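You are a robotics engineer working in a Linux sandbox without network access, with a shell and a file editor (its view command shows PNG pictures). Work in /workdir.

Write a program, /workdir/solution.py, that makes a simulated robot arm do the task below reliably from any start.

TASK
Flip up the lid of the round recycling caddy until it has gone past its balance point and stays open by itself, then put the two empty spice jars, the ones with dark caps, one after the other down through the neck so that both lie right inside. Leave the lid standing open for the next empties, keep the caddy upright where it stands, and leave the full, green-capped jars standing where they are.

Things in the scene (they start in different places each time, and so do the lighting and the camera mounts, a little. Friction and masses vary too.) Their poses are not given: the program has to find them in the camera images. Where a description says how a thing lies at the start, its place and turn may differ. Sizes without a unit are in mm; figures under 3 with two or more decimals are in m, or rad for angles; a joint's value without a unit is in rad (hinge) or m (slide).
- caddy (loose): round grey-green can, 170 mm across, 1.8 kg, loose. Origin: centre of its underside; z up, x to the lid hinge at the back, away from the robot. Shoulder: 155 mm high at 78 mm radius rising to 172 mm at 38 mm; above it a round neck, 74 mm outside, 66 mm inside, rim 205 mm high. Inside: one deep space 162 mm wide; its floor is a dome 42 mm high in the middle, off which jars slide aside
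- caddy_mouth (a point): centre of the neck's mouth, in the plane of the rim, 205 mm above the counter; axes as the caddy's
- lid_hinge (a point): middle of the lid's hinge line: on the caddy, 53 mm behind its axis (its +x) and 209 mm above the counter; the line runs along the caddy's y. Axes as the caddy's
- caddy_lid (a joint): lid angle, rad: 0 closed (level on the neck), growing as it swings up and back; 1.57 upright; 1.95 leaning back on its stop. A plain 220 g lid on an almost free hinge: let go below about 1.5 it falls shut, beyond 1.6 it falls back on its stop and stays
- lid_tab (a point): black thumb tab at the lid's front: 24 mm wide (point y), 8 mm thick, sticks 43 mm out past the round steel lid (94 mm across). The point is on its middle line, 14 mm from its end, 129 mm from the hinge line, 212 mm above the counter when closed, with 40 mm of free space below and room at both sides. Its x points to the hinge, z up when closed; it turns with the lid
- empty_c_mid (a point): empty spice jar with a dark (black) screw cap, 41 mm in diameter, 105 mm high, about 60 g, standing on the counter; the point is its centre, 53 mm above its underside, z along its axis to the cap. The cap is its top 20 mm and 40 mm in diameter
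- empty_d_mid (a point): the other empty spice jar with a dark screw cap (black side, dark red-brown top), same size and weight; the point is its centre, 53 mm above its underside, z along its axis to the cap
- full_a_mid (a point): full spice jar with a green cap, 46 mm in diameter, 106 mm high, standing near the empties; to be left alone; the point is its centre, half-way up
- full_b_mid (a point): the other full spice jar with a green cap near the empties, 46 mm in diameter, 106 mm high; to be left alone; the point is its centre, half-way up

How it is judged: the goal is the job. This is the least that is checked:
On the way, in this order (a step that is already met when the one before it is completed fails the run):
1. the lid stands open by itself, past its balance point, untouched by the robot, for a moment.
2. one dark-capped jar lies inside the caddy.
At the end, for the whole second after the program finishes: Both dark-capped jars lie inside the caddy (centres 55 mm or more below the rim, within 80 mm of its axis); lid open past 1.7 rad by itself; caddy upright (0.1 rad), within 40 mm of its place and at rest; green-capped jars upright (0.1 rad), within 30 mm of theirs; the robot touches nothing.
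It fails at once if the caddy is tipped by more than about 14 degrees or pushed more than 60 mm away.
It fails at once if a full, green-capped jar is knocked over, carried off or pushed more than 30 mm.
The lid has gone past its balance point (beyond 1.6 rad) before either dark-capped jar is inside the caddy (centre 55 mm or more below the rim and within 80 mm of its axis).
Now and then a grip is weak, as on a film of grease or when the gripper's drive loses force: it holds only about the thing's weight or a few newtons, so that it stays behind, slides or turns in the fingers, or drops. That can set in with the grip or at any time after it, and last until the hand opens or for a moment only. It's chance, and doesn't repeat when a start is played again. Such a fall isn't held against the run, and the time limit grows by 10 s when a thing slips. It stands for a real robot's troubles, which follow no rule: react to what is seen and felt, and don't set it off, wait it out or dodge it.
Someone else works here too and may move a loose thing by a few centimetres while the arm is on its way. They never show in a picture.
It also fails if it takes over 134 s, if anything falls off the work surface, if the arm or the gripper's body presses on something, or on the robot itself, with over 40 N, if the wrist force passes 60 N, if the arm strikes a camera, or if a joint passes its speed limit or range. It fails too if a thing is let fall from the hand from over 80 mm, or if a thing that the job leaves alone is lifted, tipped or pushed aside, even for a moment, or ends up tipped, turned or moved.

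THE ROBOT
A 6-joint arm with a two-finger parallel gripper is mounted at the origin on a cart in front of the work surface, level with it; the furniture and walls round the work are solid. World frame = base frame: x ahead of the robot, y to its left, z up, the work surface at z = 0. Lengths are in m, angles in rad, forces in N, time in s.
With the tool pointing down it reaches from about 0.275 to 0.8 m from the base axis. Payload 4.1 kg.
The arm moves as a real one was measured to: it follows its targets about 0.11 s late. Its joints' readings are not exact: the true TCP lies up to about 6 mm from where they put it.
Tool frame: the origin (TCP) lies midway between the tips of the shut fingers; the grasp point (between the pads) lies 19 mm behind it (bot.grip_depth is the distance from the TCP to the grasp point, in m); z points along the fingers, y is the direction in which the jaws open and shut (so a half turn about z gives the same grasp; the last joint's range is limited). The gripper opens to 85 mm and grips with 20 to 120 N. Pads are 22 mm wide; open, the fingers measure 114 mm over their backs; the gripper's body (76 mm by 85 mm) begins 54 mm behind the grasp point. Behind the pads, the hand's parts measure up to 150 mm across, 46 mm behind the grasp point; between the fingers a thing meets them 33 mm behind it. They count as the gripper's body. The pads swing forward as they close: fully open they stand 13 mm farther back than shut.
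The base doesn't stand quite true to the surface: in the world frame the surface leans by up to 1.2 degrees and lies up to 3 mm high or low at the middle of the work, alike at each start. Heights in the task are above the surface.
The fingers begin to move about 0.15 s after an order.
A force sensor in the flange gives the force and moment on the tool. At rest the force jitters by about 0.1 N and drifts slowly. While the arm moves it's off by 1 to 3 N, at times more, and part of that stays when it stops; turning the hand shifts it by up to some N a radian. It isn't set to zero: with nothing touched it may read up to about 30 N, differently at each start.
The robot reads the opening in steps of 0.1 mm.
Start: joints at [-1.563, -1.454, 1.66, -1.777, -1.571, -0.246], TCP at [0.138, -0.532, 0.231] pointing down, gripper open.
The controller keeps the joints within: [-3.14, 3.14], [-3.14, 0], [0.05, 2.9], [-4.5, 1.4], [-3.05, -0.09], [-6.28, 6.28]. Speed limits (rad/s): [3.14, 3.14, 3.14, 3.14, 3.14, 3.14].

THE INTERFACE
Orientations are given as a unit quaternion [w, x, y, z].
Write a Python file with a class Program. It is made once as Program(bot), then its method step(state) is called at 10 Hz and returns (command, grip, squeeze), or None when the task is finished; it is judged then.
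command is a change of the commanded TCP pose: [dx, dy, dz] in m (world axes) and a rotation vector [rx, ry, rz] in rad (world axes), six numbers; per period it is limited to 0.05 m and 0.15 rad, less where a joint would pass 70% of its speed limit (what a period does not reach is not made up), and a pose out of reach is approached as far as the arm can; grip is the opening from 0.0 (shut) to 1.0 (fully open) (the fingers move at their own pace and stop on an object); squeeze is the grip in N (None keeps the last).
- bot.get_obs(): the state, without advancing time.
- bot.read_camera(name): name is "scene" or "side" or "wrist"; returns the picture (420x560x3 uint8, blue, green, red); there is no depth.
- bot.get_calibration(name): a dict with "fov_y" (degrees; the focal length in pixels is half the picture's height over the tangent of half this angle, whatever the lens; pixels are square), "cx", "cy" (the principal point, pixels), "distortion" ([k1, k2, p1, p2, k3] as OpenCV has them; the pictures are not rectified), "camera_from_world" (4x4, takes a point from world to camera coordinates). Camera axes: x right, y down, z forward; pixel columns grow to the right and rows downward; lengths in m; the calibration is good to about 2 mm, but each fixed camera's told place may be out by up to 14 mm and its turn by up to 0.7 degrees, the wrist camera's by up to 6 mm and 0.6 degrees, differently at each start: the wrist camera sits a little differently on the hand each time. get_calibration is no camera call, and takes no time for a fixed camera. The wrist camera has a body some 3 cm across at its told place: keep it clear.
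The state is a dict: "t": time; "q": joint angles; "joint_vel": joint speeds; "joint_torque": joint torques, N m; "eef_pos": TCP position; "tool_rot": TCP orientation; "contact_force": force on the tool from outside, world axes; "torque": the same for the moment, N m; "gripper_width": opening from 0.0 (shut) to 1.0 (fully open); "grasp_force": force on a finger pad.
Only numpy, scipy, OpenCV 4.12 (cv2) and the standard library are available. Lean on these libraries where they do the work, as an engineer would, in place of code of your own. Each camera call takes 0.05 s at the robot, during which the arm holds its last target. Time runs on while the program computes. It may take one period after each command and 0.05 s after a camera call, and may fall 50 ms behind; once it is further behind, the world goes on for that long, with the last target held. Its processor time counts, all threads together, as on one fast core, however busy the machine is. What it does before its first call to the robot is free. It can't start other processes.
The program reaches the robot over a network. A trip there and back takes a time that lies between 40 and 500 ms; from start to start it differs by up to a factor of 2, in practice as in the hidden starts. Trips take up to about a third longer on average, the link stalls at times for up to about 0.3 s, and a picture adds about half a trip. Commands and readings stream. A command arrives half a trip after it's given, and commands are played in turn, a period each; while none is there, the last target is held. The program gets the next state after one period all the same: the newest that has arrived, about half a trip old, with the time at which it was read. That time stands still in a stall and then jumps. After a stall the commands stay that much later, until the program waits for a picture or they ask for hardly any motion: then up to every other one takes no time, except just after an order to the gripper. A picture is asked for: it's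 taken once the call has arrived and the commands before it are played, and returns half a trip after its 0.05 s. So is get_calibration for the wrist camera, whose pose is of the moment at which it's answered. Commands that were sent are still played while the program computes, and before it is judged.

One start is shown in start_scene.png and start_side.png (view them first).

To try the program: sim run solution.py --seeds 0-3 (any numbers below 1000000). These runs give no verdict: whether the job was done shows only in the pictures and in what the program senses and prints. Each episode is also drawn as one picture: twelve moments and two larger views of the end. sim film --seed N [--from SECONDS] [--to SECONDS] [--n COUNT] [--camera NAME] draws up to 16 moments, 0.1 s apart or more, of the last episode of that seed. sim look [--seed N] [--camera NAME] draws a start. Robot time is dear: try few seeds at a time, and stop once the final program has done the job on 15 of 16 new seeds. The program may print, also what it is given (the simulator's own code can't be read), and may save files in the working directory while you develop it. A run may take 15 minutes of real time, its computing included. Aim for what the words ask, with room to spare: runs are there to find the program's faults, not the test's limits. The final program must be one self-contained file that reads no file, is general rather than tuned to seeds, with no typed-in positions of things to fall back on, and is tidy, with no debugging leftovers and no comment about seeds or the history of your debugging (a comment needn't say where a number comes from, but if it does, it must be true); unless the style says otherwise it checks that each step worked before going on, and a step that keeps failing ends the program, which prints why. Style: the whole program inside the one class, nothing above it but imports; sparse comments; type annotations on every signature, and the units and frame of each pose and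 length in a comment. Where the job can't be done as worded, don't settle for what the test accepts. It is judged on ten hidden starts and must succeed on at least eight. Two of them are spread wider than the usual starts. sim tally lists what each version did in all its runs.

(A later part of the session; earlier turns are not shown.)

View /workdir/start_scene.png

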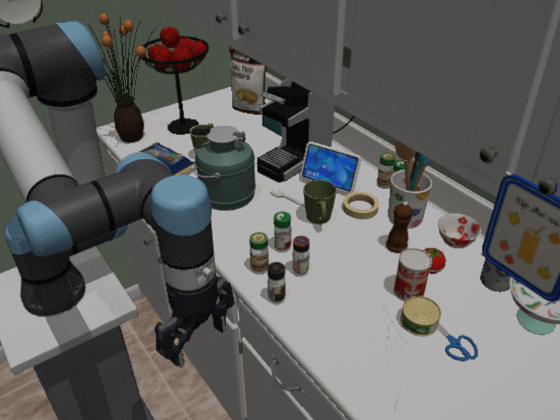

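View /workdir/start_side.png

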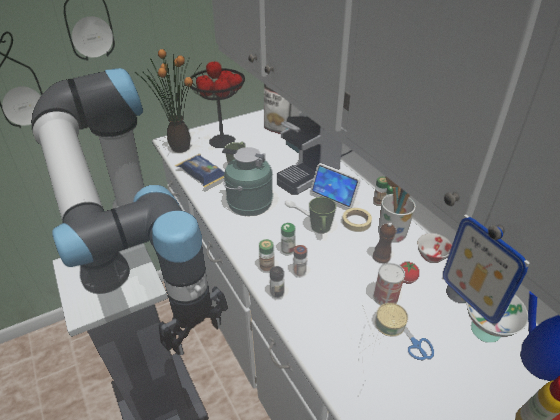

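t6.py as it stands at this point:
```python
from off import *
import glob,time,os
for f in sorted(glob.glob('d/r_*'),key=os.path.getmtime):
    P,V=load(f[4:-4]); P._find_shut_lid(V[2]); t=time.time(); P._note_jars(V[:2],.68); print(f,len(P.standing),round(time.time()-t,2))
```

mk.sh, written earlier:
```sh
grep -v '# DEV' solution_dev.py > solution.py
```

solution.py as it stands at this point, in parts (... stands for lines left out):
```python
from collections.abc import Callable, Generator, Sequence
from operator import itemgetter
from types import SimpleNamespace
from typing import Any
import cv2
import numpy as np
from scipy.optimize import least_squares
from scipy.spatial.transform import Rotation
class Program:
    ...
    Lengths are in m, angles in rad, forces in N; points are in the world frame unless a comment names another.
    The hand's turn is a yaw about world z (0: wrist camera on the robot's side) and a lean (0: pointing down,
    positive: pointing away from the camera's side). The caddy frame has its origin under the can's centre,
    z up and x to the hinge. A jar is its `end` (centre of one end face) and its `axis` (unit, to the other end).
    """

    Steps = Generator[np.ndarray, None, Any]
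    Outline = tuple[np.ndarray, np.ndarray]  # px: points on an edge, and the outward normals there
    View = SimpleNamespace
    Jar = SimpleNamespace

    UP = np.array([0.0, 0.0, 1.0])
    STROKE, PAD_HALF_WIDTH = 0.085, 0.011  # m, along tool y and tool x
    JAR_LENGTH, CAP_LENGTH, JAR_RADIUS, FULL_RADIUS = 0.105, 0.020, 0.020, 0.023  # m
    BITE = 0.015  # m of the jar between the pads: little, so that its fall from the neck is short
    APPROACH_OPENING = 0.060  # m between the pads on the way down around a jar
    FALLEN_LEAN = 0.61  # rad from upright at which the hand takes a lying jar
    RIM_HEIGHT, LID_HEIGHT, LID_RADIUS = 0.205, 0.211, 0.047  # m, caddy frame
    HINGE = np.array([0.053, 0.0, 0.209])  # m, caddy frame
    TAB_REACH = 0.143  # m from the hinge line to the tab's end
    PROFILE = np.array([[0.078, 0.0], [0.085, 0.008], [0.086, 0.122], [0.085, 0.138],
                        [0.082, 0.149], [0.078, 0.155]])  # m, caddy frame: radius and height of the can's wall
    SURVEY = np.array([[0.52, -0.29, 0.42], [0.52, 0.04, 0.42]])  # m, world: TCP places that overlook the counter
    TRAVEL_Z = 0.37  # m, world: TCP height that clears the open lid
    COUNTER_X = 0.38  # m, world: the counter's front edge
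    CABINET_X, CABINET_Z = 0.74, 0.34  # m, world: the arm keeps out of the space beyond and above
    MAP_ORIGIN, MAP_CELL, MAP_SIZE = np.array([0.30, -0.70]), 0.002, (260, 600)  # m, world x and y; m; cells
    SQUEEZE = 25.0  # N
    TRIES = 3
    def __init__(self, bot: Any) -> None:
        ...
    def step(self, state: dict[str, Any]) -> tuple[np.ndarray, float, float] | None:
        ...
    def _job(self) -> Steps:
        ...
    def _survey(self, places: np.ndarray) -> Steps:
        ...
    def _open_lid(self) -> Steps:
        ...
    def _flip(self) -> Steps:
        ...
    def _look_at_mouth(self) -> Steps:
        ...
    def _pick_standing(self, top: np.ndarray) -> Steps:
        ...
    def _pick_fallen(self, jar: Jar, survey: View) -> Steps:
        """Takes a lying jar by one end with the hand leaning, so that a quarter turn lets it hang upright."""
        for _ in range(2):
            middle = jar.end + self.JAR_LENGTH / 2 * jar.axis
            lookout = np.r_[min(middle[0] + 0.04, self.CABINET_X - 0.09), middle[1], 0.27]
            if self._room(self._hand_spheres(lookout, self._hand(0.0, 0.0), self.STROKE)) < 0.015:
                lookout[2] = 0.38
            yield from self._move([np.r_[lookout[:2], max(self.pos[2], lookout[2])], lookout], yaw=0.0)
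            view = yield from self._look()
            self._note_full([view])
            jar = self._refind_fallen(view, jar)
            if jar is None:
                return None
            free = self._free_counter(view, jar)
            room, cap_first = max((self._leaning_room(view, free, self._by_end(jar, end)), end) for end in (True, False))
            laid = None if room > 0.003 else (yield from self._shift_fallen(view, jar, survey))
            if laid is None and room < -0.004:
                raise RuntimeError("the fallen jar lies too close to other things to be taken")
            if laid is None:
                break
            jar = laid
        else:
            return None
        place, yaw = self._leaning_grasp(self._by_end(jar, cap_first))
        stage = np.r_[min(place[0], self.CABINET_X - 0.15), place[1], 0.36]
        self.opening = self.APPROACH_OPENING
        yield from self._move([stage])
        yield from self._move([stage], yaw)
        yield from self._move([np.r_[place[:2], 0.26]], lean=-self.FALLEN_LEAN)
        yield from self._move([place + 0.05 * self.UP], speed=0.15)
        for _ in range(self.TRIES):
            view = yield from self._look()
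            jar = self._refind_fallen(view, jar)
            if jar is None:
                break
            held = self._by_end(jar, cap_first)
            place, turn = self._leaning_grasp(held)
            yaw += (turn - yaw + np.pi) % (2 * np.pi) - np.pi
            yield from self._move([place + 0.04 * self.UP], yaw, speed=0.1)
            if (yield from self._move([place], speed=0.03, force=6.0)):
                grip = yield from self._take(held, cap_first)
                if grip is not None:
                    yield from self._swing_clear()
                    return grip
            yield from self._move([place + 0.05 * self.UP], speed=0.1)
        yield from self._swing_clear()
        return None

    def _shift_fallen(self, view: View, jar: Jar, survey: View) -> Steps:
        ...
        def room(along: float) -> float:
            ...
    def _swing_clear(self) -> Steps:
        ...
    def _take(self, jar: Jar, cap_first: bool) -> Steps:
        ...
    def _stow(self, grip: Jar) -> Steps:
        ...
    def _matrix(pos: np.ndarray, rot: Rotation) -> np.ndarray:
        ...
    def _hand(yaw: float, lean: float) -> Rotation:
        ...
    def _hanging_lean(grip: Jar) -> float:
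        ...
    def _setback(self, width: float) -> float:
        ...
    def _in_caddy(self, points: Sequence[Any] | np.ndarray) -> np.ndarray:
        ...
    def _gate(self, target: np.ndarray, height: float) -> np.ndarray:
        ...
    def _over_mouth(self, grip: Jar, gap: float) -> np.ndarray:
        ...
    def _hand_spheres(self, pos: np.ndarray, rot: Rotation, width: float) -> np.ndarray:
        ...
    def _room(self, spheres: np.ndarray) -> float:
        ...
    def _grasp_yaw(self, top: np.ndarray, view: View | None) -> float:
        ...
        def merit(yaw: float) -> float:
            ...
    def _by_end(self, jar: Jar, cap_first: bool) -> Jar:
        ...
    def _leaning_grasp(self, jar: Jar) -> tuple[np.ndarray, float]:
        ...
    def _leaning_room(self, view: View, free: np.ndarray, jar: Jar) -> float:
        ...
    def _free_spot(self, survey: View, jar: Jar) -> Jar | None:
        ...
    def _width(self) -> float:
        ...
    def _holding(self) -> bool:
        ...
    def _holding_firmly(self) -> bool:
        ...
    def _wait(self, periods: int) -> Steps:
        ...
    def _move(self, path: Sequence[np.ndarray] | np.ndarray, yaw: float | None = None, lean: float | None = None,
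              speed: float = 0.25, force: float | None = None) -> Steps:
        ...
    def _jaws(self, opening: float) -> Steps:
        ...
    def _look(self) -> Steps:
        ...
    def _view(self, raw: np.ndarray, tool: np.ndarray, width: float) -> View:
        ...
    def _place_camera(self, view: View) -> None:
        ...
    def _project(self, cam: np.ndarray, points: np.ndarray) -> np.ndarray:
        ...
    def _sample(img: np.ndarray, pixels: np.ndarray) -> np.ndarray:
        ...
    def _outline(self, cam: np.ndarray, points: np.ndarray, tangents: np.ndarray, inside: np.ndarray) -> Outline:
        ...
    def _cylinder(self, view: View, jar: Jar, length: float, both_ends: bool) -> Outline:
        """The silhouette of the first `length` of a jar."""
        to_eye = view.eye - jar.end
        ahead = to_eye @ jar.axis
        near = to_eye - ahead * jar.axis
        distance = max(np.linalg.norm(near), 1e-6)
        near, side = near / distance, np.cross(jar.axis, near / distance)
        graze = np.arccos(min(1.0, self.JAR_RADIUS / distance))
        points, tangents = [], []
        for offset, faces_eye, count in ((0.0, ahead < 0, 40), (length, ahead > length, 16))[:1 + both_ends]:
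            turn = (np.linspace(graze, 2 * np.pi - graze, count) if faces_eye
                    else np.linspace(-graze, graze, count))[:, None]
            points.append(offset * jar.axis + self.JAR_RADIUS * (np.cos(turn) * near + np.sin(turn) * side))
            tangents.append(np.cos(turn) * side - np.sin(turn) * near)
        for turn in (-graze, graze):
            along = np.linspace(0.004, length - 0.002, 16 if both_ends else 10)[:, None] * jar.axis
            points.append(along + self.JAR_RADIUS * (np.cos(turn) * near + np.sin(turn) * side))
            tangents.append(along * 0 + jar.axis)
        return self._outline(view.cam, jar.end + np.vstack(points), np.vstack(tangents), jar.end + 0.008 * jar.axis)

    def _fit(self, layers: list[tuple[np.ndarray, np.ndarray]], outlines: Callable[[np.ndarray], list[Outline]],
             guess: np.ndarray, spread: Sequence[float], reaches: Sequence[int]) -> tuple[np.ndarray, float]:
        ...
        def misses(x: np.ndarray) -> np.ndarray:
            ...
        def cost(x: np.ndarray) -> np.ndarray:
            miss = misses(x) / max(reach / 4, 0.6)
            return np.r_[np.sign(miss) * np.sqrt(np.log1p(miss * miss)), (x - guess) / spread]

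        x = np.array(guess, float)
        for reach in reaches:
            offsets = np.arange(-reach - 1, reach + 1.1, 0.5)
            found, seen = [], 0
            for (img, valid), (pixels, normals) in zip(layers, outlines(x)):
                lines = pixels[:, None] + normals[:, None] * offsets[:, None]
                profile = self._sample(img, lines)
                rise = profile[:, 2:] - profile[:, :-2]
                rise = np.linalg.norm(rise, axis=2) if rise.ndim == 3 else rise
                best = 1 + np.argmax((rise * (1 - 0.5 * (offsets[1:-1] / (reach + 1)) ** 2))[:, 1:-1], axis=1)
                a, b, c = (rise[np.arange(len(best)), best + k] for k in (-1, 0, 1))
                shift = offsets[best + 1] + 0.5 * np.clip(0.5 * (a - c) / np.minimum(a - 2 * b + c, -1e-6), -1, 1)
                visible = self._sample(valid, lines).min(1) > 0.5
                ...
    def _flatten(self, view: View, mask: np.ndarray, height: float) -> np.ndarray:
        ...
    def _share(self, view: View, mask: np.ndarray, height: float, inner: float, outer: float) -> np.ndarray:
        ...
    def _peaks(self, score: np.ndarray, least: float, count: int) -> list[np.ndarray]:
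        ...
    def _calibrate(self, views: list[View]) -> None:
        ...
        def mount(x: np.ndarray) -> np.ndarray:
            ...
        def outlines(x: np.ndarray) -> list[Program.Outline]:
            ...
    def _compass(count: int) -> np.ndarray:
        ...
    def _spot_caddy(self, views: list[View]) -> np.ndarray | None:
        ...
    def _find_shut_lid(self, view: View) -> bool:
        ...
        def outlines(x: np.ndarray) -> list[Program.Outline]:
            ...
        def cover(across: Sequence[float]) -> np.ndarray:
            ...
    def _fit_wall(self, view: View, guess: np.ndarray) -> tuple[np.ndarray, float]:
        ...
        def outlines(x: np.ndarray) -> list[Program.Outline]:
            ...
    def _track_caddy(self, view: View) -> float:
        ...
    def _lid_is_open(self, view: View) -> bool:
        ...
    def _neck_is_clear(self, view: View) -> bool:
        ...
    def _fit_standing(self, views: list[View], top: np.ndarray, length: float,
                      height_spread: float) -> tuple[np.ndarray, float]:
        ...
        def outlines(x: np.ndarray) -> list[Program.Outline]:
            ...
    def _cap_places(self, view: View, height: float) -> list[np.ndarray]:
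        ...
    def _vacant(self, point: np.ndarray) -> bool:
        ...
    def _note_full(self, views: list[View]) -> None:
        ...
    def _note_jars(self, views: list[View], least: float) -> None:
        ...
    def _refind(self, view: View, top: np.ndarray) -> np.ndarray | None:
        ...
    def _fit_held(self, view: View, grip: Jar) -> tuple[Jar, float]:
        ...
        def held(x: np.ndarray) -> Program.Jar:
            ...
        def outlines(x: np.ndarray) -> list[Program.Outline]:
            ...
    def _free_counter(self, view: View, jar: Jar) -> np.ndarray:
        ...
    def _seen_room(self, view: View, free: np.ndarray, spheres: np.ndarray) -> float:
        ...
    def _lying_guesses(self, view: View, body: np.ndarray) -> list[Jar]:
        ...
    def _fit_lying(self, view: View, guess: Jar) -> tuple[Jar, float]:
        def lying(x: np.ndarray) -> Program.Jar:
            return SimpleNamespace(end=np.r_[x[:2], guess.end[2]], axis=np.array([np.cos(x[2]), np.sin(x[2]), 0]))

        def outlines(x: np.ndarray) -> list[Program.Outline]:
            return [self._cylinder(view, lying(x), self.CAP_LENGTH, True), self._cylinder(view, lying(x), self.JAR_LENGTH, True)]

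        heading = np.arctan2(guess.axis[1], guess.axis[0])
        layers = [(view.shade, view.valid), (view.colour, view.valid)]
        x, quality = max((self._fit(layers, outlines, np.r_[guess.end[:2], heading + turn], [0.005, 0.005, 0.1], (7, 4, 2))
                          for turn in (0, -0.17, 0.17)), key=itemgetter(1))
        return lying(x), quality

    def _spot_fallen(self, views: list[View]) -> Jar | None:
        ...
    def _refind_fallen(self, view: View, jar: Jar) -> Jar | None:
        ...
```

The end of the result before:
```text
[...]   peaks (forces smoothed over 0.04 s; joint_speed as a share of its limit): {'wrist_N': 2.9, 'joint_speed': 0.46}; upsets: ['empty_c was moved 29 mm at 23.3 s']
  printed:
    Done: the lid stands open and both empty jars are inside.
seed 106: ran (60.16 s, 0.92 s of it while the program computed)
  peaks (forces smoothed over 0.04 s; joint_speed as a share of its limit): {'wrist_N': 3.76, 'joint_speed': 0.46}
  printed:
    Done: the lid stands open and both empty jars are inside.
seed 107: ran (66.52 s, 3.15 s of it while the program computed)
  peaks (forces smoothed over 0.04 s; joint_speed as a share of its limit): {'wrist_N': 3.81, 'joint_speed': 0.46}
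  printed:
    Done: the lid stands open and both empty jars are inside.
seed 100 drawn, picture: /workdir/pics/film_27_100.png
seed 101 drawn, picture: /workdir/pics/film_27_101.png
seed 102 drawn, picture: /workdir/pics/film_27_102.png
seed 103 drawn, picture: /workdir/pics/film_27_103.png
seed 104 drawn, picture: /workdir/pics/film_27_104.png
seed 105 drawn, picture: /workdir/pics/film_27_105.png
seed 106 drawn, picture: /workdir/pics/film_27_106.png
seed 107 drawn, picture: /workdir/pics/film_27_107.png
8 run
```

```bash
cd /workdir; cat > ends.py <<'E'
import sys,cv2,glob,numpy as np,os
ims=[]
for s in eval(sys.argv[1]):
    f=max(glob.glob(f'pics/film_*_{s}.png'),key=os.path.getmtime); m=cv2.imread(f)
    a=np.hstack([m[675:1000,130:470],m[775:1100,730:1070]]).copy(); cv2.putText(a,str(s),(5,40),0,.8,(0,0,255),2); ims.append(a)
while len(ims)%3: ims.append(ims[0]*0)
cv2.imwrite('m.png',np.vstack([np.hstack(ims[i:i+3]) for i in range(0,len(ims),3)]))
E
python ends.py "range(100,108)"
```

View /workdir/m.png

View /workdir/pics/film_27_107.png

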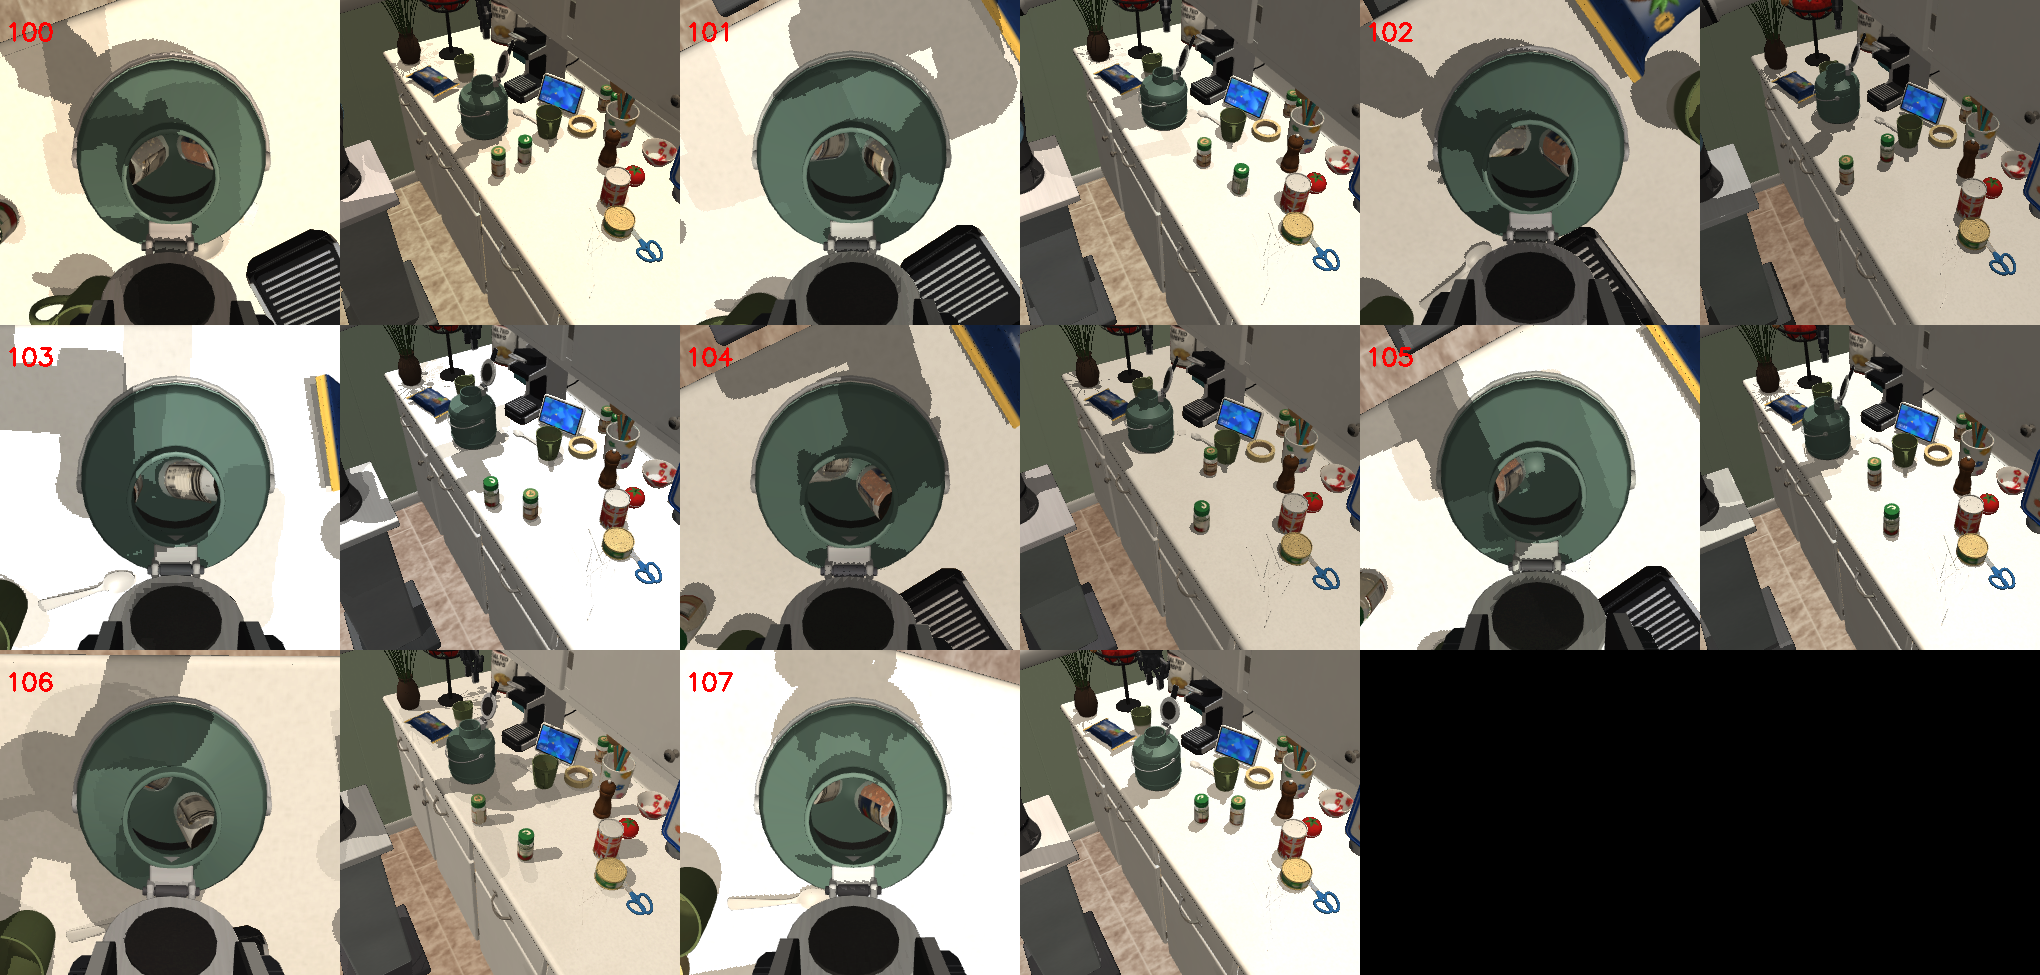

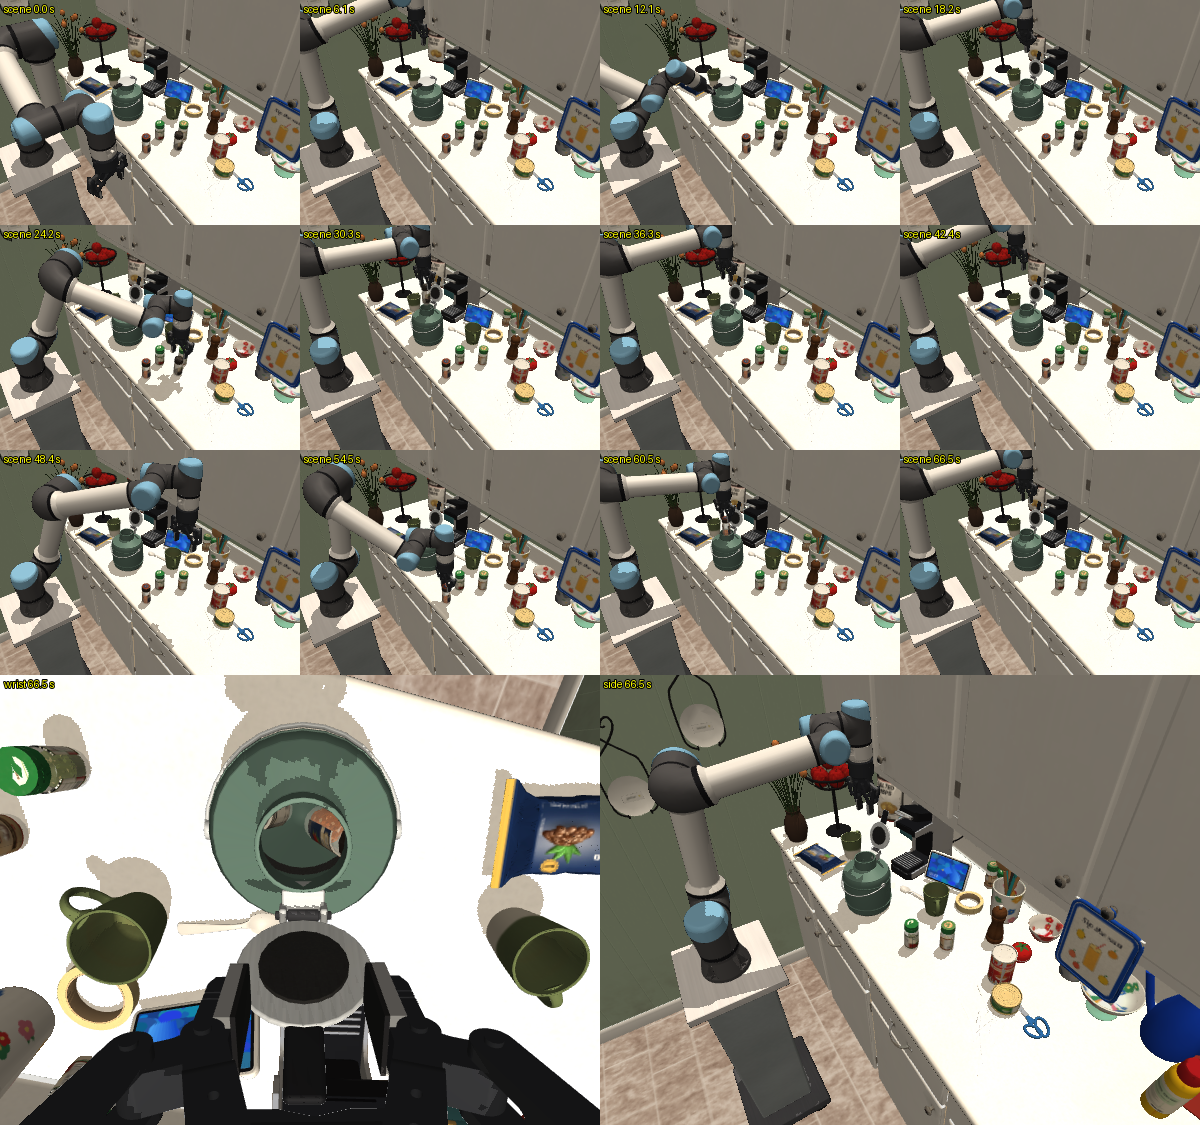

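```bash
cd /workdir; cat > short.py <<'E'
    def _flip(self):
        self._note_jars(self.first_survey,.75); print(self.first_survey[0].eye); raise RuntimeError('short')
        yield
E
cat solution_dev.py devtail.py short.py > dev.py; sim run dev.py --seeds 107 | cut -c1-300
python - <<'E'
s=open('solution_dev.py').read()
def rep(a,b):
    global s
    assert s.count(a)==1,(s.count(a),a); s=s.replace(a,b)
rep("tangents.append(along * 0 + jar.axis)","tangents.append(along * 0 + jar.axis * (graze > 0.2))  # seen end-on, the sides are hidden")
rep("visible = self._sample(valid, lines).min(1) > 0.5","visible = (self._sample(valid, lines).min(1) > 0.5) & normals.any(1)")
rep("# px: points on an edge, and the outward normals there","# px: points on an edge, and their outward normals (zero if hidden)")
rep("""            room, cap_first = max((self._leaning_room(view, free, self._by_end(jar, end)), end) for end in (True, False))
""","""            room, cap_first = max((self._leaning_room(view, free, self._by_end(jar, end)), end)
                                  for end in (True, False))
""")
rep("""        x, quality = max((self._fit(layers, outlines, np.r_[guess.end[:2], heading + turn], [0.005, 0.005, 0.1], (7, 4, 2))
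                          for turn in (0, -0.17, 0.17)), key=itemgetter(1))
""","""        starts = [np.r_[guess.end[:2], heading + turn] for turn in (0, -0.17, 0.17)]
        x, quality = max((self._fit(layers, outlines, start, [0.005, 0.005, 0.1], (7, 4, 2)) for start in starts),
                         key=itemgetter(1))
""")
open('solution_dev.py','w').write(s)
E
python t6.py | grep -v -e ^lid -e ^fits -e ^full | tail -12; sh mk.sh; awk 'length>120{print FNR": "$0}' solution.py; cat solution.py
```

```text
seed 107: ran (9.89 s, 0.42 s of it while the program computed)
  peaks (forces smoothed over 0.04 s; joint_speed as a share of its limit): {'wrist_N': 1.55, 'joint_speed': 0.46}
  printed:
    calib [ 1.7014 -0.419   1.9376 -4.4207 -1.2303 -7.5027] 0.8958333333333334
    lid [0.537  0.0267 0.2134] 0.8222222222222222 0.24434609527920614 0.8934074441591897
    fits [([0.44, -0.29], 0.67), ([0.58, -0.36], 0.92), ([0.67, -0.49], 0.55), ([0.61, -0.32], 0.37), ([0.65, -0.45], 0.2), ([0.68, 0.02], 0.1), ([0.44, -0.25], 0.43), ([0.61, -0.26], 0.37), ([0.51, 0.25], 0.42), ([0.69, 0.07], 0.43), ([0.47, 0.25], 0.18), ([0.68, 0.13], 0.43), ([0.47, 0.29], 0.52)]
    jar [ 0.5755 -0.3613  0.1049] 0.9166666666666666
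    full [array([ 0.548, -0.25 ]), array([ 0.64, -0.32])]
    [ 0.4376 -0.2927  0.5653]
    Stopped: short
    TAG 14843480423 3
seed 107 drawn, picture: /workdir/pics/film_28_107.png
1 run
jar [ 0.5626 -0.2633  0.1049] 0.9666666666666667
jar [ 0.5229 -0.1055  0.1047] 0.95
d/r_14454204505.pkl 2 0.33
jar [ 0.4909 -0.1963  0.1051] 1.0
jar [ 0.5314 -0.4286  0.1049] 0.9333333333333333
d/r_14454195827.pkl 2 0.31
jar [ 0.6084 -0.2453  0.1053] 0.95
jar [ 0.4865 -0.0928  0.1051] 0.9166666666666666
d/r_14454006303.pkl 2 0.36
jar [ 0.4434 -0.2868  0.1047] 1.0
jar [ 0.5779 -0.3602  0.1048] 0.9166666666666666
d/r_14843480423.pkl 2 0.35
869:             return [self._cylinder(view, lying(x), self.CAP_LENGTH, True), self._cylinder(view, lying(x), self.JAR_LENGTH, True)]
from collections.abc import Callable, Generator, Sequence
from operator import itemgetter
from types import SimpleNamespace
from typing import Any

import cv2
import numpy as np
from scipy.optimize import least_squares
from scipy.spatial.transform import Rotation


class Program:
    """Flips up the caddy's lid with a fingertip, then lowers the two empty jars through its neck.

    Lengths are in m, angles in rad, forces in N; points are in the world frame unless a comment names another.
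    The hand's turn is a yaw about world z (0: wrist camera on the robot's side) and a lean (0: pointing down,
    positive: pointing away from the camera's side). The caddy frame has its origin under the can's centre,
    z up and x to the hinge. A jar is its `end` (centre of one end face) and its `axis` (unit, to the other end).
    """

    Steps = Generator[np.ndarray, None, Any]
    Outline = tuple[np.ndarray, np.ndarray]  # px: points on an edge, and their outward normals (zero if hidden)
    View = SimpleNamespace
    Jar = SimpleNamespace

    UP = np.array([0.0, 0.0, 1.0])
    STROKE, PAD_HALF_WIDTH = 0.085, 0.011  # m, along tool y and tool x
    JAR_LENGTH, CAP_LENGTH, JAR_RADIUS, FULL_RADIUS = 0.105, 0.020, 0.020, 0.023  # m
    BITE = 0.015  # m of the jar between the pads: little, so that its fall from the neck is short
    APPROACH_OPENING = 0.060  # m between the pads on the way down around a jar
    FALLEN_LEAN = 0.61  # rad from upright at which the hand takes a lying jar
    RIM_HEIGHT, LID_HEIGHT, LID_RADIUS = 0.205, 0.211, 0.047  # m, caddy frame
    HINGE = np.array([0.053, 0.0, 0.209])  # m, caddy frame
    TAB_REACH = 0.143  # m from the hinge line to the tab's end
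    PROFILE = np.array([[0.078, 0.0], [0.085, 0.008], [0.086, 0.122], [0.085, 0.138],
                        [0.082, 0.149], [0.078, 0.155]])  # m, caddy frame: radius and height of the can's wall
    SURVEY = np.array([[0.52, -0.29, 0.42], [0.52, 0.04, 0.42]])  # m, world: TCP places that overlook the counter
    TRAVEL_Z = 0.37  # m, world: TCP height that clears the open lid
    COUNTER_X = 0.38  # m, world: the counter's front edge
    CABINET_X, CABINET_Z = 0.74, 0.34  # m, world: the arm keeps out of the space beyond and above
    MAP_ORIGIN, MAP_CELL, MAP_SIZE = np.array([0.30, -0.70]), 0.002, (260, 600)  # m, world x and y; m; cells
    SQUEEZE = 25.0  # N
    TRIES = 3

    def __init__(self, bot: Any) -> None:
        self.bot = bot
        self.state = bot.get_obs()
        self.pos = np.array(self.state["eef_pos"])  # m, world: commanded TCP
        self.rot = Rotation.from_quat(self.state["tool_rot"], scalar_first=True)
        away = self.rot.apply([-1, 0, 0])
        self.yaw, self.lean = np.arctan2(away[1], away[0]), 0.0  # rad, as in the class's note
        self.opening = self.STROKE  # m between the pads
        self.caddy, self.caddy_yaw = np.zeros(3), 0.0  # m and rad, world: the caddy frame
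        self.wall = np.zeros(3)  # m, world: the caddy's origin as its outline gives it
        self.standing: list[np.ndarray] = []  # m, world: tops of the empty jars last seen standing
        self.full: list[np.ndarray] = []  # m, world x and y of the full jars
        self.counter = 0.0  # m, world z of the counter where a jar last stood
        self.first_survey: list[Program.View] = []

        cal = bot.get_calibration("wrist")
        focal = 210 / np.tan(np.radians(cal["fov_y"]) / 2)
        lens = np.array([[focal, 0, cal["cx"]], [0, focal, cal["cy"]], [0, 0, 1]])
        self.pinhole = lens + [[0, 0, 30], [0, 0, 20], [0, 0, 0]]
        self.maps = cv2.initUndistortRectifyMap(
            lens, np.array(cal["distortion"]), None, self.pinhole, (620, 460), cv2.CV_32FC1)
        self.frame = cv2.erode(cv2.remap(np.ones((420, 560), np.uint8), *self.maps, cv2.INTER_NEAREST),
                               np.ones((5, 5)))
        self.cam_from_tool = np.array(cal["camera_from_world"]) @ self._matrix(self.pos, self.rot)
        self.plan = self._job()

    def step(self, state: dict[str, Any]) -> tuple[np.ndarray, float, float] | None:
        self.state = state
        try:
            return next(self.plan), self.opening / self.STROKE, self.SQUEEZE
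        except StopIteration:
            print("Done: the lid stands open and both empty jars are inside.")
        except RuntimeError as reason:
            print("Stopped:", reason)
        return None

    # The job

    def _job(self) -> Steps:
        yield from self._move([self.pos + [0.08, 0.06, 0.13], self.SURVEY[0]], yaw=0.0, speed=0.2)
        self.first_survey = yield from self._survey(self.SURVEY)
        yield from self._open_lid()
        self._note_jars(self.first_survey, 0.75)
        stowed = 0
        for _ in range(2 + self.TRIES):
            fallen = None
            if not self.standing:
                views = yield from self._survey(self.SURVEY)
                self._note_jars(views, 0.82)
                fallen = None if self.standing else self._spot_fallen(views)
            if not self.standing and fallen is None:
                views += yield from self._survey(self.SURVEY[::-1] + [0.04, -0.18, -0.04])
                self._note_jars(views, 0.72)
            if self.standing:
                grip = yield from self._pick_standing(self.standing.pop(0))
            elif fallen is not None:
                grip = yield from self._pick_fallen(fallen, views[0])
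            else:
                raise RuntimeError(f"{stowed} of 2 jars were seen to go in, and no other is in sight")
            if grip is not None:
                stowed += yield from self._stow(grip)
            if stowed == 2:
                return
        raise RuntimeError(f"the jars kept slipping or could not be taken; {stowed} of 2 are inside")

    def _survey(self, places: np.ndarray) -> Steps:
        self.opening = self.STROKE
        if self.pos[2] < self.TRAVEL_Z - 0.02:
            yield from self._move([np.r_[self.pos[:2], self.TRAVEL_Z]], lean=0.0)
        views = []
        for place in places:
            yield from self._move([place], yaw=0.0, lean=0.0)
            views.append((yield from self._look()))
        return views

    def _open_lid(self) -> Steps:
        place = self._spot_caddy(self.first_survey)
        if place is None:
            raise RuntimeError("the caddy is not in sight")
        self.caddy = np.r_[place, 0.0]
        for attempt in range(self.TRIES + 1):
            self.opening = self.STROKE
            yield from self._move([self.caddy + [0.01, 0, 0.31 + 0.02 * attempt]], yaw=0.0, lean=0.0)
            view = yield from self._look()
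            if attempt == 0:
                self._calibrate(self.first_survey + [view])
            if self._find_shut_lid(view) and (yield from self._flip()):
                view = yield from self._look_at_mouth()
                if self._lid_is_open(view):
                    self._track_caddy(view)
                    return
        raise RuntimeError("the lid could not be found or did not stay open")

    def _flip(self) -> Steps:
        """Slides the shut fingers under the tab and follows its arc past the balance point."""
        lean = np.radians(40)
        finger, face = np.array([np.sin(lean), 0, -np.cos(lean)]), np.array([np.cos(lean), 0, np.sin(lean)])
        arc = []  # m, caddy frame: TCP places
        for angle in np.linspace(0, 1.78, 25):
            out = np.array([-np.cos(angle), 0, np.sin(angle)])
            # The overlap shrinks so that the tab slides towards the fingertip and cannot jam against it.
            overlap = np.interp(angle, [0, 0.7], [0.026, 0.018]) * (finger if angle < np.pi / 2 - lean else -out)
            arc.append(self.HINGE + self.TAB_REACH * out + overlap - self.PAD_HALF_WIDTH * face)
        under = arc[0] - 0.008 * face
        ready, above = under - 0.05 * finger, np.array([-0.10, 0, 0.28])  # m, caddy frame
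        self.opening = 0.0
        yield from self._move(self._in_caddy([above, ready]), self.caddy_yaw, lean, speed=0.15)
        wall, quality = self._fit_wall((yield from self._look()), self.wall)
        if quality < 0.5 or np.linalg.norm((wall - self.caddy)[:2]) > 0.010:
            yield from self._move(self._in_caddy([above]))
            return False
        if not (yield from self._move(self._in_caddy([under]), speed=0.04, force=8.0)):
            yield from self._move(self._in_caddy([ready, above]), speed=0.1)
            return False
        if not (yield from self._move(self._in_caddy(arc), speed=0.08, force=10.0)):
            yield from self._move([self.pos - 0.05 * self.rot.apply(self.UP)], speed=0.05)
            yield from self._move([np.r_[self.pos[:2], self.TRAVEL_Z]])
            return False
        yield from self._wait(2)
        return True

    def _look_at_mouth(self) -> Steps:
        rise = [] if self.pos[2] > 0.30 else [self.pos + 0.07 * self.UP]
        yield from self._move(rise + [self._in_caddy([0.02, 0, self.TRAVEL_Z])], self.caddy_yaw, 0.0)
        return (yield from self._look())

    def _pick_standing(self, top: np.ndarray) -> Steps:
        """Returns the jar in the tool frame, held just off the counter, or None if it is not there any more."""
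        self.opening = self.STROKE
        yaw = self._grasp_yaw(top, None)
        aside = top + [0, np.copysign(0.05, top[1] - self.caddy[1]), 0.10]
        route = [np.r_[self.pos[:2], self.TRAVEL_Z], np.r_[aside[:2], self.TRAVEL_Z], aside]
        yield from self._move(route, yaw, 0.0)
        first = yield from self._look()
        self._note_full([first])
        top = self._refind(first, top)
        if top is None:
            return None
        for _ in range(2 * self.TRIES):
            self.opening = self.APPROACH_OPENING
            yield from self._move([top + 0.018 * self.UP], self._grasp_yaw(top, first), speed=0.15)
            view = yield from self._look()
            earlier, top = top, self._refind(view, top)
            if top is None:
                return None
            if np.linalg.norm((top - earlier)[:2]) > 0.005:
                first = view
                continue
            top, _ = self._fit_standing([first, view], top, 0.018, 0.004)
            self.counter = top[2] - self.JAR_LENGTH
            place = top - (self.BITE + self._setback(2 * self.JAR_RADIUS)) * self.UP
            if (yield from self._move([np.r_[top[:2], self.pos[2]], place], speed=0.04, force=8.0)):
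                grip = yield from self._take(SimpleNamespace(end=top, axis=-self.UP), True)
                if grip is not None:
                    return grip
            yield from self._move([np.r_[self.pos[:2], top[2] + 0.018]], speed=0.1)
        raise RuntimeError("a standing jar could not be gripped")

    def _pick_fallen(self, jar: Jar, survey: View) -> Steps:
        """Takes a lying jar by one end with the hand leaning, so that a quarter turn lets it hang upright."""
        for _ in range(2):
            middle = jar.end + self.JAR_LENGTH / 2 * jar.axis
            lookout = np.r_[min(middle[0] + 0.04, self.CABINET_X - 0.09), middle[1], 0.27]
            if self._room(self._hand_spheres(lookout, self._hand(0.0, 0.0), self.STROKE)) < 0.015:
                lookout[2] = 0.38
            yield from self._move([np.r_[lookout[:2], max(self.pos[2], lookout[2])], lookout], yaw=0.0)
            view = yield from self._look()
            self._note_full([view])
            jar = self._refind_fallen(view, jar)
            if jar is None:
                return None
            free = self._free_counter(view, jar)
            room, cap_first = max((self._leaning_room(view, free, self._by_end(jar, end)), end)
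                                  for end in (True, False))
            laid = None if room > 0.003 else (yield from self._shift_fallen(view, jar, survey))
            if laid is None and room < -0.004:
                raise RuntimeError("the fallen jar lies too close to other things to be taken")
            if laid is None:
                break
            jar = laid
        else:
            return None
        place, yaw = self._leaning_grasp(self._by_end(jar, cap_first))
        stage = np.r_[min(place[0], self.CABINET_X - 0.15), place[1], 0.36]
        self.opening = self.APPROACH_OPENING
        yield from self._move([stage])
        yield from self._move([stage], yaw)
        yield from self._move([np.r_[place[:2], 0.26]], lean=-self.FALLEN_LEAN)
        yield from self._move([place + 0.05 * self.UP], speed=0.15)
        for _ in range(self.TRIES):
            view = yield from self._look()
            jar = self._refind_fallen(view, jar)
            if jar is None:
                break
            held = self._by_end(jar, cap_first)
            place, turn = self._leaning_grasp(held)
            yaw += (turn - yaw + np.pi) % (2 * np.pi) - np.pi
            yield from self._move([place + 0.04 * self.UP], yaw, speed=0.1)
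            if (yield from self._move([place], speed=0.03, force=6.0)):
                grip = yield from self._take(held, cap_first)
                if grip is not None:
                    yield from self._swing_clear()
                    return grip
            yield from self._move([place + 0.05 * self.UP], speed=0.1)
        yield from self._swing_clear()
        return None

    def _shift_fallen(self, view: View, jar: Jar, survey: View) -> Steps:
        """Lays a hemmed-in jar down where a leaning hand has room; returns where it should now lie, or None."""
        free, yaw = self._free_counter(view, jar), np.arctan(jar.axis[1] / (jar.axis[0] + 1e-9))
< truncated lines 281-676 >
...stack([np.linspace(a, b, 16)[2:-2] for a, b in zip(corners[:-1], corners[1:])])
        points, tangents, inside = (np.vstack([half, half * [1, -1, 1]]) for half in (
            edge, np.repeat(np.diff(corners, axis=0), 12, axis=0), edge * 0 + [0, 0.047, -0.03]))

        def mount(x: np.ndarray) -> np.ndarray:
            return self._matrix(x[:3], Rotation.from_rotvec(x[3:])) @ self.cam_from_tool

        def outlines(x: np.ndarray) -> list[Program.Outline]:
            return [self._outline(mount(x), points, tangents, inside)]

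        brightest = np.max([view.light for view in views], axis=0)
        x, quality = self._fit([(brightest, self.frame)], outlines, np.zeros(6), [0.003] * 3 + [0.005] * 3,
                               (28, 14, 6, 3, 3))
        if quality < 0.5:
            raise RuntimeError("the fingertips cannot be made out in the wrist picture")
        self.cam_from_tool = mount(x)
        for view in views:
            self._place_camera(view)

    # Seeing the caddy

    @staticmethod
    def _compass(count: int) -> np.ndarray:
        turn = np.linspace(0, 2 * np.pi, count, endpoint=False)
        return np.c_[np.cos(turn), np.sin(turn), 0 * turn]

    def _spot_caddy(self, views: list[View]) -> np.ndarray | None:
        scores = [self._share(view, view.teal, 0.155, 0.055, 0.080)
                  * self._share(view, ~view.teal, self.LID_HEIGHT, 0, 0.042) for view in views]
        return next(iter(self._peaks(np.max(scores, axis=0), 0.25, 1)), None)

    def _find_shut_lid(self, view: View) -> bool:
        """Sets the caddy frame from the lid's edge and its tab."""
        place, out = self._spot_caddy([view]), self._compass(90)
        if place is None:
            return False

        def outlines(x: np.ndarray) -> list[Program.Outline]:
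            return [self._outline(view.cam, x + self.LID_RADIUS * out, np.cross(self.UP, out), x)]

        lid, quality = self._fit([(view.green, view.valid)], outlines, np.r_[place, self.LID_HEIGHT],
                                 [0.02, 0.02, 0.006], (16, 8, 3, 3))
        yaws = np.radians(np.arange(-85.0, 86.0))
        turns = Rotation.from_euler("z", -yaws[:, None]).as_matrix()
        black = ~view.teal & (view.light < 0.45) & (view.valid > 0)

        def cover(across: Sequence[float]) -> np.ndarray:
            grid = np.array([[x, y, 0.005] for x in np.linspace(-0.087, -0.048, 14) for y in across])  # m, from lid
            return self._sample(black, self._project(view.cam, lid + grid @ turns)).mean(1)

        tab = np.convolve(cover(np.linspace(-0.011, 0.011, 9)) - cover([-0.018, -0.015, 0.015, 0.018]),
                          np.ones(3) / 3, "same")
        if quality < 0.45 or tab.max() < 0.4:
            self.caddy[:2] = place
            return False
        self.caddy, self.caddy_yaw = lid - self.LID_HEIGHT * self.UP, float(yaws[tab.argmax()])
        self.wall, _ = self._fit_wall(view, self.caddy)
        return True

    def _fit_wall(self, view: View, guess: np.ndarray) -> tuple[np.ndarray, float]:
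        """The caddy's origin (m, world) from the can's silhouette, which shows even where the rim is in shadow."""
        out = self._compass(90)

        def outlines(x: np.ndarray) -> list[Program.Outline]:
            bulge = ((out @ (x - view.eye))[:, None] + self.PROFILE[:, 0]) / (view.eye[2] - x[2] - self.PROFILE[:, 1])
            radius, height = self.PROFILE[bulge.argmax(1)].T[..., None]
            centres = x + height * self.UP
            return [self._outline(view.cam, centres + radius * out, np.cross(self.UP, out), centres)]

        return self._fit([(-view.green, view.valid)], outlines, guess, [0.02, 0.02, 0.002], (12, 6, 3, 3))

    def _track_caddy(self, view: View) -> float:
        """Follows the caddy if it has been shifted; returns by how much (m)."""
        wall, quality = self._fit_wall(view, self.wall)
        if quality < 0.6:
            score = self._share(view, view.teal, 0.15, 0, 0.08) - self._share(view, view.teal, 0.15, 0.09, 0.11)
            for place in self._peaks(score, 0.3, 1):
                wall, quality = self._fit_wall(view, np.r_[place, self.wall[2]])
        if quality < 0.5:
            raise RuntimeError("the caddy's outline cannot be made out")
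        shift = (wall - self.wall) * [1, 1, 0]
        self.caddy, self.wall = self.caddy + shift, self.wall + shift
        return float(np.linalg.norm(shift))

    def _lid_is_open(self, view: View) -> bool:
        """The neck's rim is uncovered, and the lid's underside, a black seal in a steel ring, leans on its stop."""
        out, swing = self._compass(24), Rotation.from_euler("y", 1.95)
        rim = self._project(view.cam, self._in_caddy(0.036 * out + self.RIM_HEIGHT * self.UP))
        seal, ring = (np.median(self._sample(view.light, self._project(view.cam, self._in_caddy(
            self.HINGE + swing.apply(radius * out - [self.HINGE[0], 0, 0.004]))))) for radius in (0.024, 0.040))
        return bool(self._sample(view.teal, rim).mean() > 0.4 and ring > 1.3 * seal)

    def _neck_is_clear(self, view: View) -> bool:
        """Nothing in the mouth looks as large as a jar's end would at the height of the rim."""
        out = self._compass(24)
        disc = np.vstack([radius * out for radius in (0.012, 0.019)])
        places = self._in_caddy([0, 0, self.RIM_HEIGHT]) + np.vstack([0 * out[:1], 0.006 * out, 0.012 * out])
        return bool(self._sample(~view.teal, self._project(view.cam, places[:, None] + disc)).mean(1).max() < 0.95)

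    # Seeing the jars

    def _fit_standing(self, views: list[View], top: np.ndarray, length: float,
                      height_spread: float) -> tuple[np.ndarray, float]:
        """The centre of a standing jar's top (m, world) from the silhouette of its upper `length` (m)."""
        def outlines(x: np.ndarray) -> list[Program.Outline]:
            return [self._cylinder(view, SimpleNamespace(end=x, axis=-self.UP), length, False) for view in views]

        return self._fit([(view.shade, view.valid) for view in views], outlines, top,
                         [0.01, 0.01, height_spread], (10, 4, 3))

    def _cap_places(self, view: View, height: float) -> list[np.ndarray]:
        """Where a dark cap's top may be; gloss and glare can brighten one, hence the several limits."""
        reddish = (view.light < 0.7) & ((view.green < -0.3) | (view.blue > 0.3))
        scores = []
        for limit in (0.28, 0.40, 0.55):
            mask = reddish | (view.not_green & (view.light < limit))
            scores.append(self._share(view, mask, height, 0, 0.019) - self._share(view, mask, height, 0.022, 0.030)
                          + 0.5 * self._share(view, mask, height - 0.015, 0, 0.019))
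        return [np.r_[place, height] for place in self._peaks(np.max(scores, axis=0), 0.75, 12)]

    def _vacant(self, point: np.ndarray) -> bool:
        """Whether a jar could stand here, within the arm's room and apart from all else that is known."""
        taken = self.full + [top[:2] for top in self.standing]
        return (self.COUNTER_X < point[0] < self.CABINET_X - 0.03 and np.linalg.norm((point - self.caddy)[:2]) > 0.1
                and all(np.linalg.norm(point[:2] - place) > 0.034 for place in taken))

    def _note_full(self, views: list[View]) -> None:
        for view in views:
            green = (view.green > 0.16) & (view.blue < -0.15)
            score = self._share(view, green, 0.106, 0.014, 0.022) - self._share(view, green, 0.106, 0.030, 0.036)
            for place in self._peaks(score, 0.55, 4):
                if np.linalg.norm(place - self.caddy[:2]) > 0.1:
                    self.full = [known for known in self.full if np.linalg.norm(known - place) > 0.04] + [place]

    def _note_jars(self, views: list[View], least: float) -> None:
        self._note_full(views[::-1])
        self.standing = []
        fits = [self._fit_standing([view], top, 0.09, 0.001)
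                for view in views for top in self._cap_places(view, self.JAR_LENGTH) if self._vacant(top)]
        for top, quality in sorted(fits, key=itemgetter(1), reverse=True):
            if quality > least and self._vacant(top):
                self.standing.append(top)
        del self.standing[2:]

    def _refind(self, view: View, top: np.ndarray) -> np.ndarray | None:
        """The top of the standing empty jar nearest to where one was."""
        found = []
        for guess in self._cap_places(view, top[2]):
            distance = np.linalg.norm(guess - top)
            if distance < 0.075 and self._vacant(guess):
                fit, quality = self._fit_standing([view], guess, 0.018, 0.002)
                if quality > 0.6 and abs(fit[2] - top[2]) < 0.012:
                    found.append((quality - 3 * distance, fit))
        return max(found, key=itemgetter(0))[1] if found else None

    def _fit_held(self, view: View, grip: Jar) -> tuple[Jar, float]:
        """The jar in the tool frame, allowing it to have slid along its axis and turned between the pads."""
        pivot = grip.end + self.BITE / 2 * grip.axis

        def held(x: np.ndarray) -> Program.Jar:
            axis = Rotation.from_euler("y", x[1]).apply(grip.axis)
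            return SimpleNamespace(end=pivot + (x[0] - self.BITE / 2) * axis, axis=axis, cap_first=grip.cap_first)

        def outlines(x: np.ndarray) -> list[Program.Outline]:
            jar, turn = held(x), view.tool[:3, :3]
            jar = SimpleNamespace(end=turn @ jar.end + view.tool[:3, 3], axis=turn @ jar.axis)
            return [self._cylinder(view, self._by_end(jar, grip.cap_first), self.CAP_LENGTH, True),
                    self._cylinder(view, jar, self.JAR_LENGTH, True)]

        layers = [(view.colour, view.valid)] * 2
        x, quality = self._fit(layers, outlines, np.zeros(2), [0.004, 0.05], (6, 3))
        if quality < 0.6:
            turns = np.arange(-0.24 - abs(self._hanging_lean(grip)), 0.3, 0.12)
            guesses = [[0.006, 0], [0.011, 0]] + [[0, turn] for turn in turns]
            other = max((self._fit(layers, outlines, np.array(guess), [0.004, 0.05], (6, 3)) for guess in guesses),
                        key=itemgetter(1))
            if other[1] > quality + 0.12:
                x, quality = other
        return held(x), quality

    def _free_counter(self, view: View, jar: Jar) -> np.ndarray:
        """For each pixel, the distance in px to anything but the counter and this jar."""
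        thing = ((view.light < 0.3) | (np.abs(view.green) > 0.15) | (np.abs(view.blue) > 0.25)) * view.valid
        thing = cv2.morphologyEx(thing, cv2.MORPH_OPEN, np.ones((3, 3)))
        pixels, normals = self._cylinder(view, jar, self.JAR_LENGTH, True)
        cv2.fillConvexPoly(thing, cv2.convexHull((pixels + 7 * normals).astype(np.int32)), 0)
        return cv2.distanceTransform(1 - thing, cv2.DIST_L2, 3)

    def _seen_room(self, view: View, free: np.ndarray, spheres: np.ndarray) -> float:
        """Least gap (m) between the spheres and what the picture shows on the counter."""
        pixels = self._project(view.cam, spheres[:, :3]).clip(0, np.array(free.shape[::-1]) - 1)
        depth = spheres[:, :3] @ view.cam[2, :3] + view.cam[2, 3]
        return float((self._sample(free, pixels)[:, 0] * depth / self.pinhole[0, 0] - spheres[:, 3]).min())

    def _lying_guesses(self, view: View, body: np.ndarray) -> list[Jar]:
        """Dark caps with something beside them that the mask `body` shows; each jar is given by its cap's end."""
        height = self.counter + self.JAR_RADIUS
        dark, body = self._flatten(view, view.dark, height), self._flatten(view, body, height)
        y, x = np.mgrid[-50:51, -50:51] * self.MAP_CELL
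        axes, scores = self._compass(24), []
        for axis in axes:
            along, across = x * axis[0] + y * axis[1], np.abs(y * axis[0] - x * axis[1])
            cap = (np.abs(along) < 0.008) & (across < 0.016)
            around = (along > -0.024) & (along < 0.008) & (across < 0.03) & ((along < -0.016) | (across > 0.023))
            glass = (along > 0.012) & (along < 0.09) & (across < 0.017)
            capped = cv2.filter2D(dark, -1, cap / cap.sum() - 0.7 * around / around.sum())
            scores.append(capped.clip(0) * cv2.filter2D(body, -1, glass / glass.sum()))
        scores, guesses = np.array(scores), []
        for place in self._peaks(scores.max(0), 0.15, 4):
            column, row = np.round((place - self.MAP_ORIGIN) / self.MAP_CELL).astype(int)
            axis = axes[scores[:, row, column].argmax()]
            guesses.append(SimpleNamespace(end=np.r_[place, height] - 0.01 * axis, axis=axis))
        return guesses

    def _fit_lying(self, view: View, guess: Jar) -> tuple[Jar, float]:
        def lying(x: np.ndarray) -> Program.Jar:
            return SimpleNamespace(end=np.r_[x[:2], guess.end[2]], axis=np.array([np.cos(x[2]), np.sin(x[2]), 0]))

        def outlines(x: np.ndarray) -> list[Program.Outline]:
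            return [self._cylinder(view, lying(x), self.CAP_LENGTH, True), self._cylinder(view, lying(x), self.JAR_LENGTH, True)]

        heading = np.arctan2(guess.axis[1], guess.axis[0])
        layers = [(view.shade, view.valid), (view.colour, view.valid)]
        starts = [np.r_[guess.end[:2], heading + turn] for turn in (0, -0.17, 0.17)]
        x, quality = max((self._fit(layers, outlines, start, [0.005, 0.005, 0.1], (7, 4, 2)) for start in starts),
                         key=itemgetter(1))
        return lying(x), quality

    def _spot_fallen(self, views: list[View]) -> Jar | None:
        """Looks for a lying jar among what has changed since the first survey."""
        fits = []
        for view, before in zip(views, self.first_survey):
            change = np.linalg.norm(view.colour - before.colour, axis=2) > 0.08
            change = cv2.morphologyEx(change.astype(np.uint8), cv2.MORPH_CLOSE, np.ones((5, 5)))
            can, lid = [[0, 0, 0], [0, 0, 0.16]], [[0, 0, 0.2], [0.08, 0, 0.29], [0.08, 0, 0.345]]  # m, caddy frame
            for centres, radius in ((can, 0.085), (lid, 0.05)):
                hull = np.vstack(self._in_caddy(centres)[:, None] + radius * self._compass(16))
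                cv2.fillConvexPoly(change, cv2.convexHull(self._project(view.cam, hull).astype(np.int32)), 0)
            fits += [self._fit_lying(view, guess) for guess in self._lying_guesses(view, change)]
        jar, quality = max(fits, key=itemgetter(1), default=(None, 0.0))
        return jar if quality > 0.66 else None

    def _refind_fallen(self, view: View, jar: Jar) -> Jar | None:
        fits = [self._fit_lying(view, jar)]
        if fits[0][1] < 0.6:
            marked = (view.light < 0.75) | (np.abs(view.green) > 0.1)
            fits += [self._fit_lying(view, guess) for guess in self._lying_guesses(view, marked)
                     if np.linalg.norm(guess.end - jar.end) < 0.06]
        jar, quality = max(fits, key=itemgetter(1))
        return jar if quality > 0.45 else None
```

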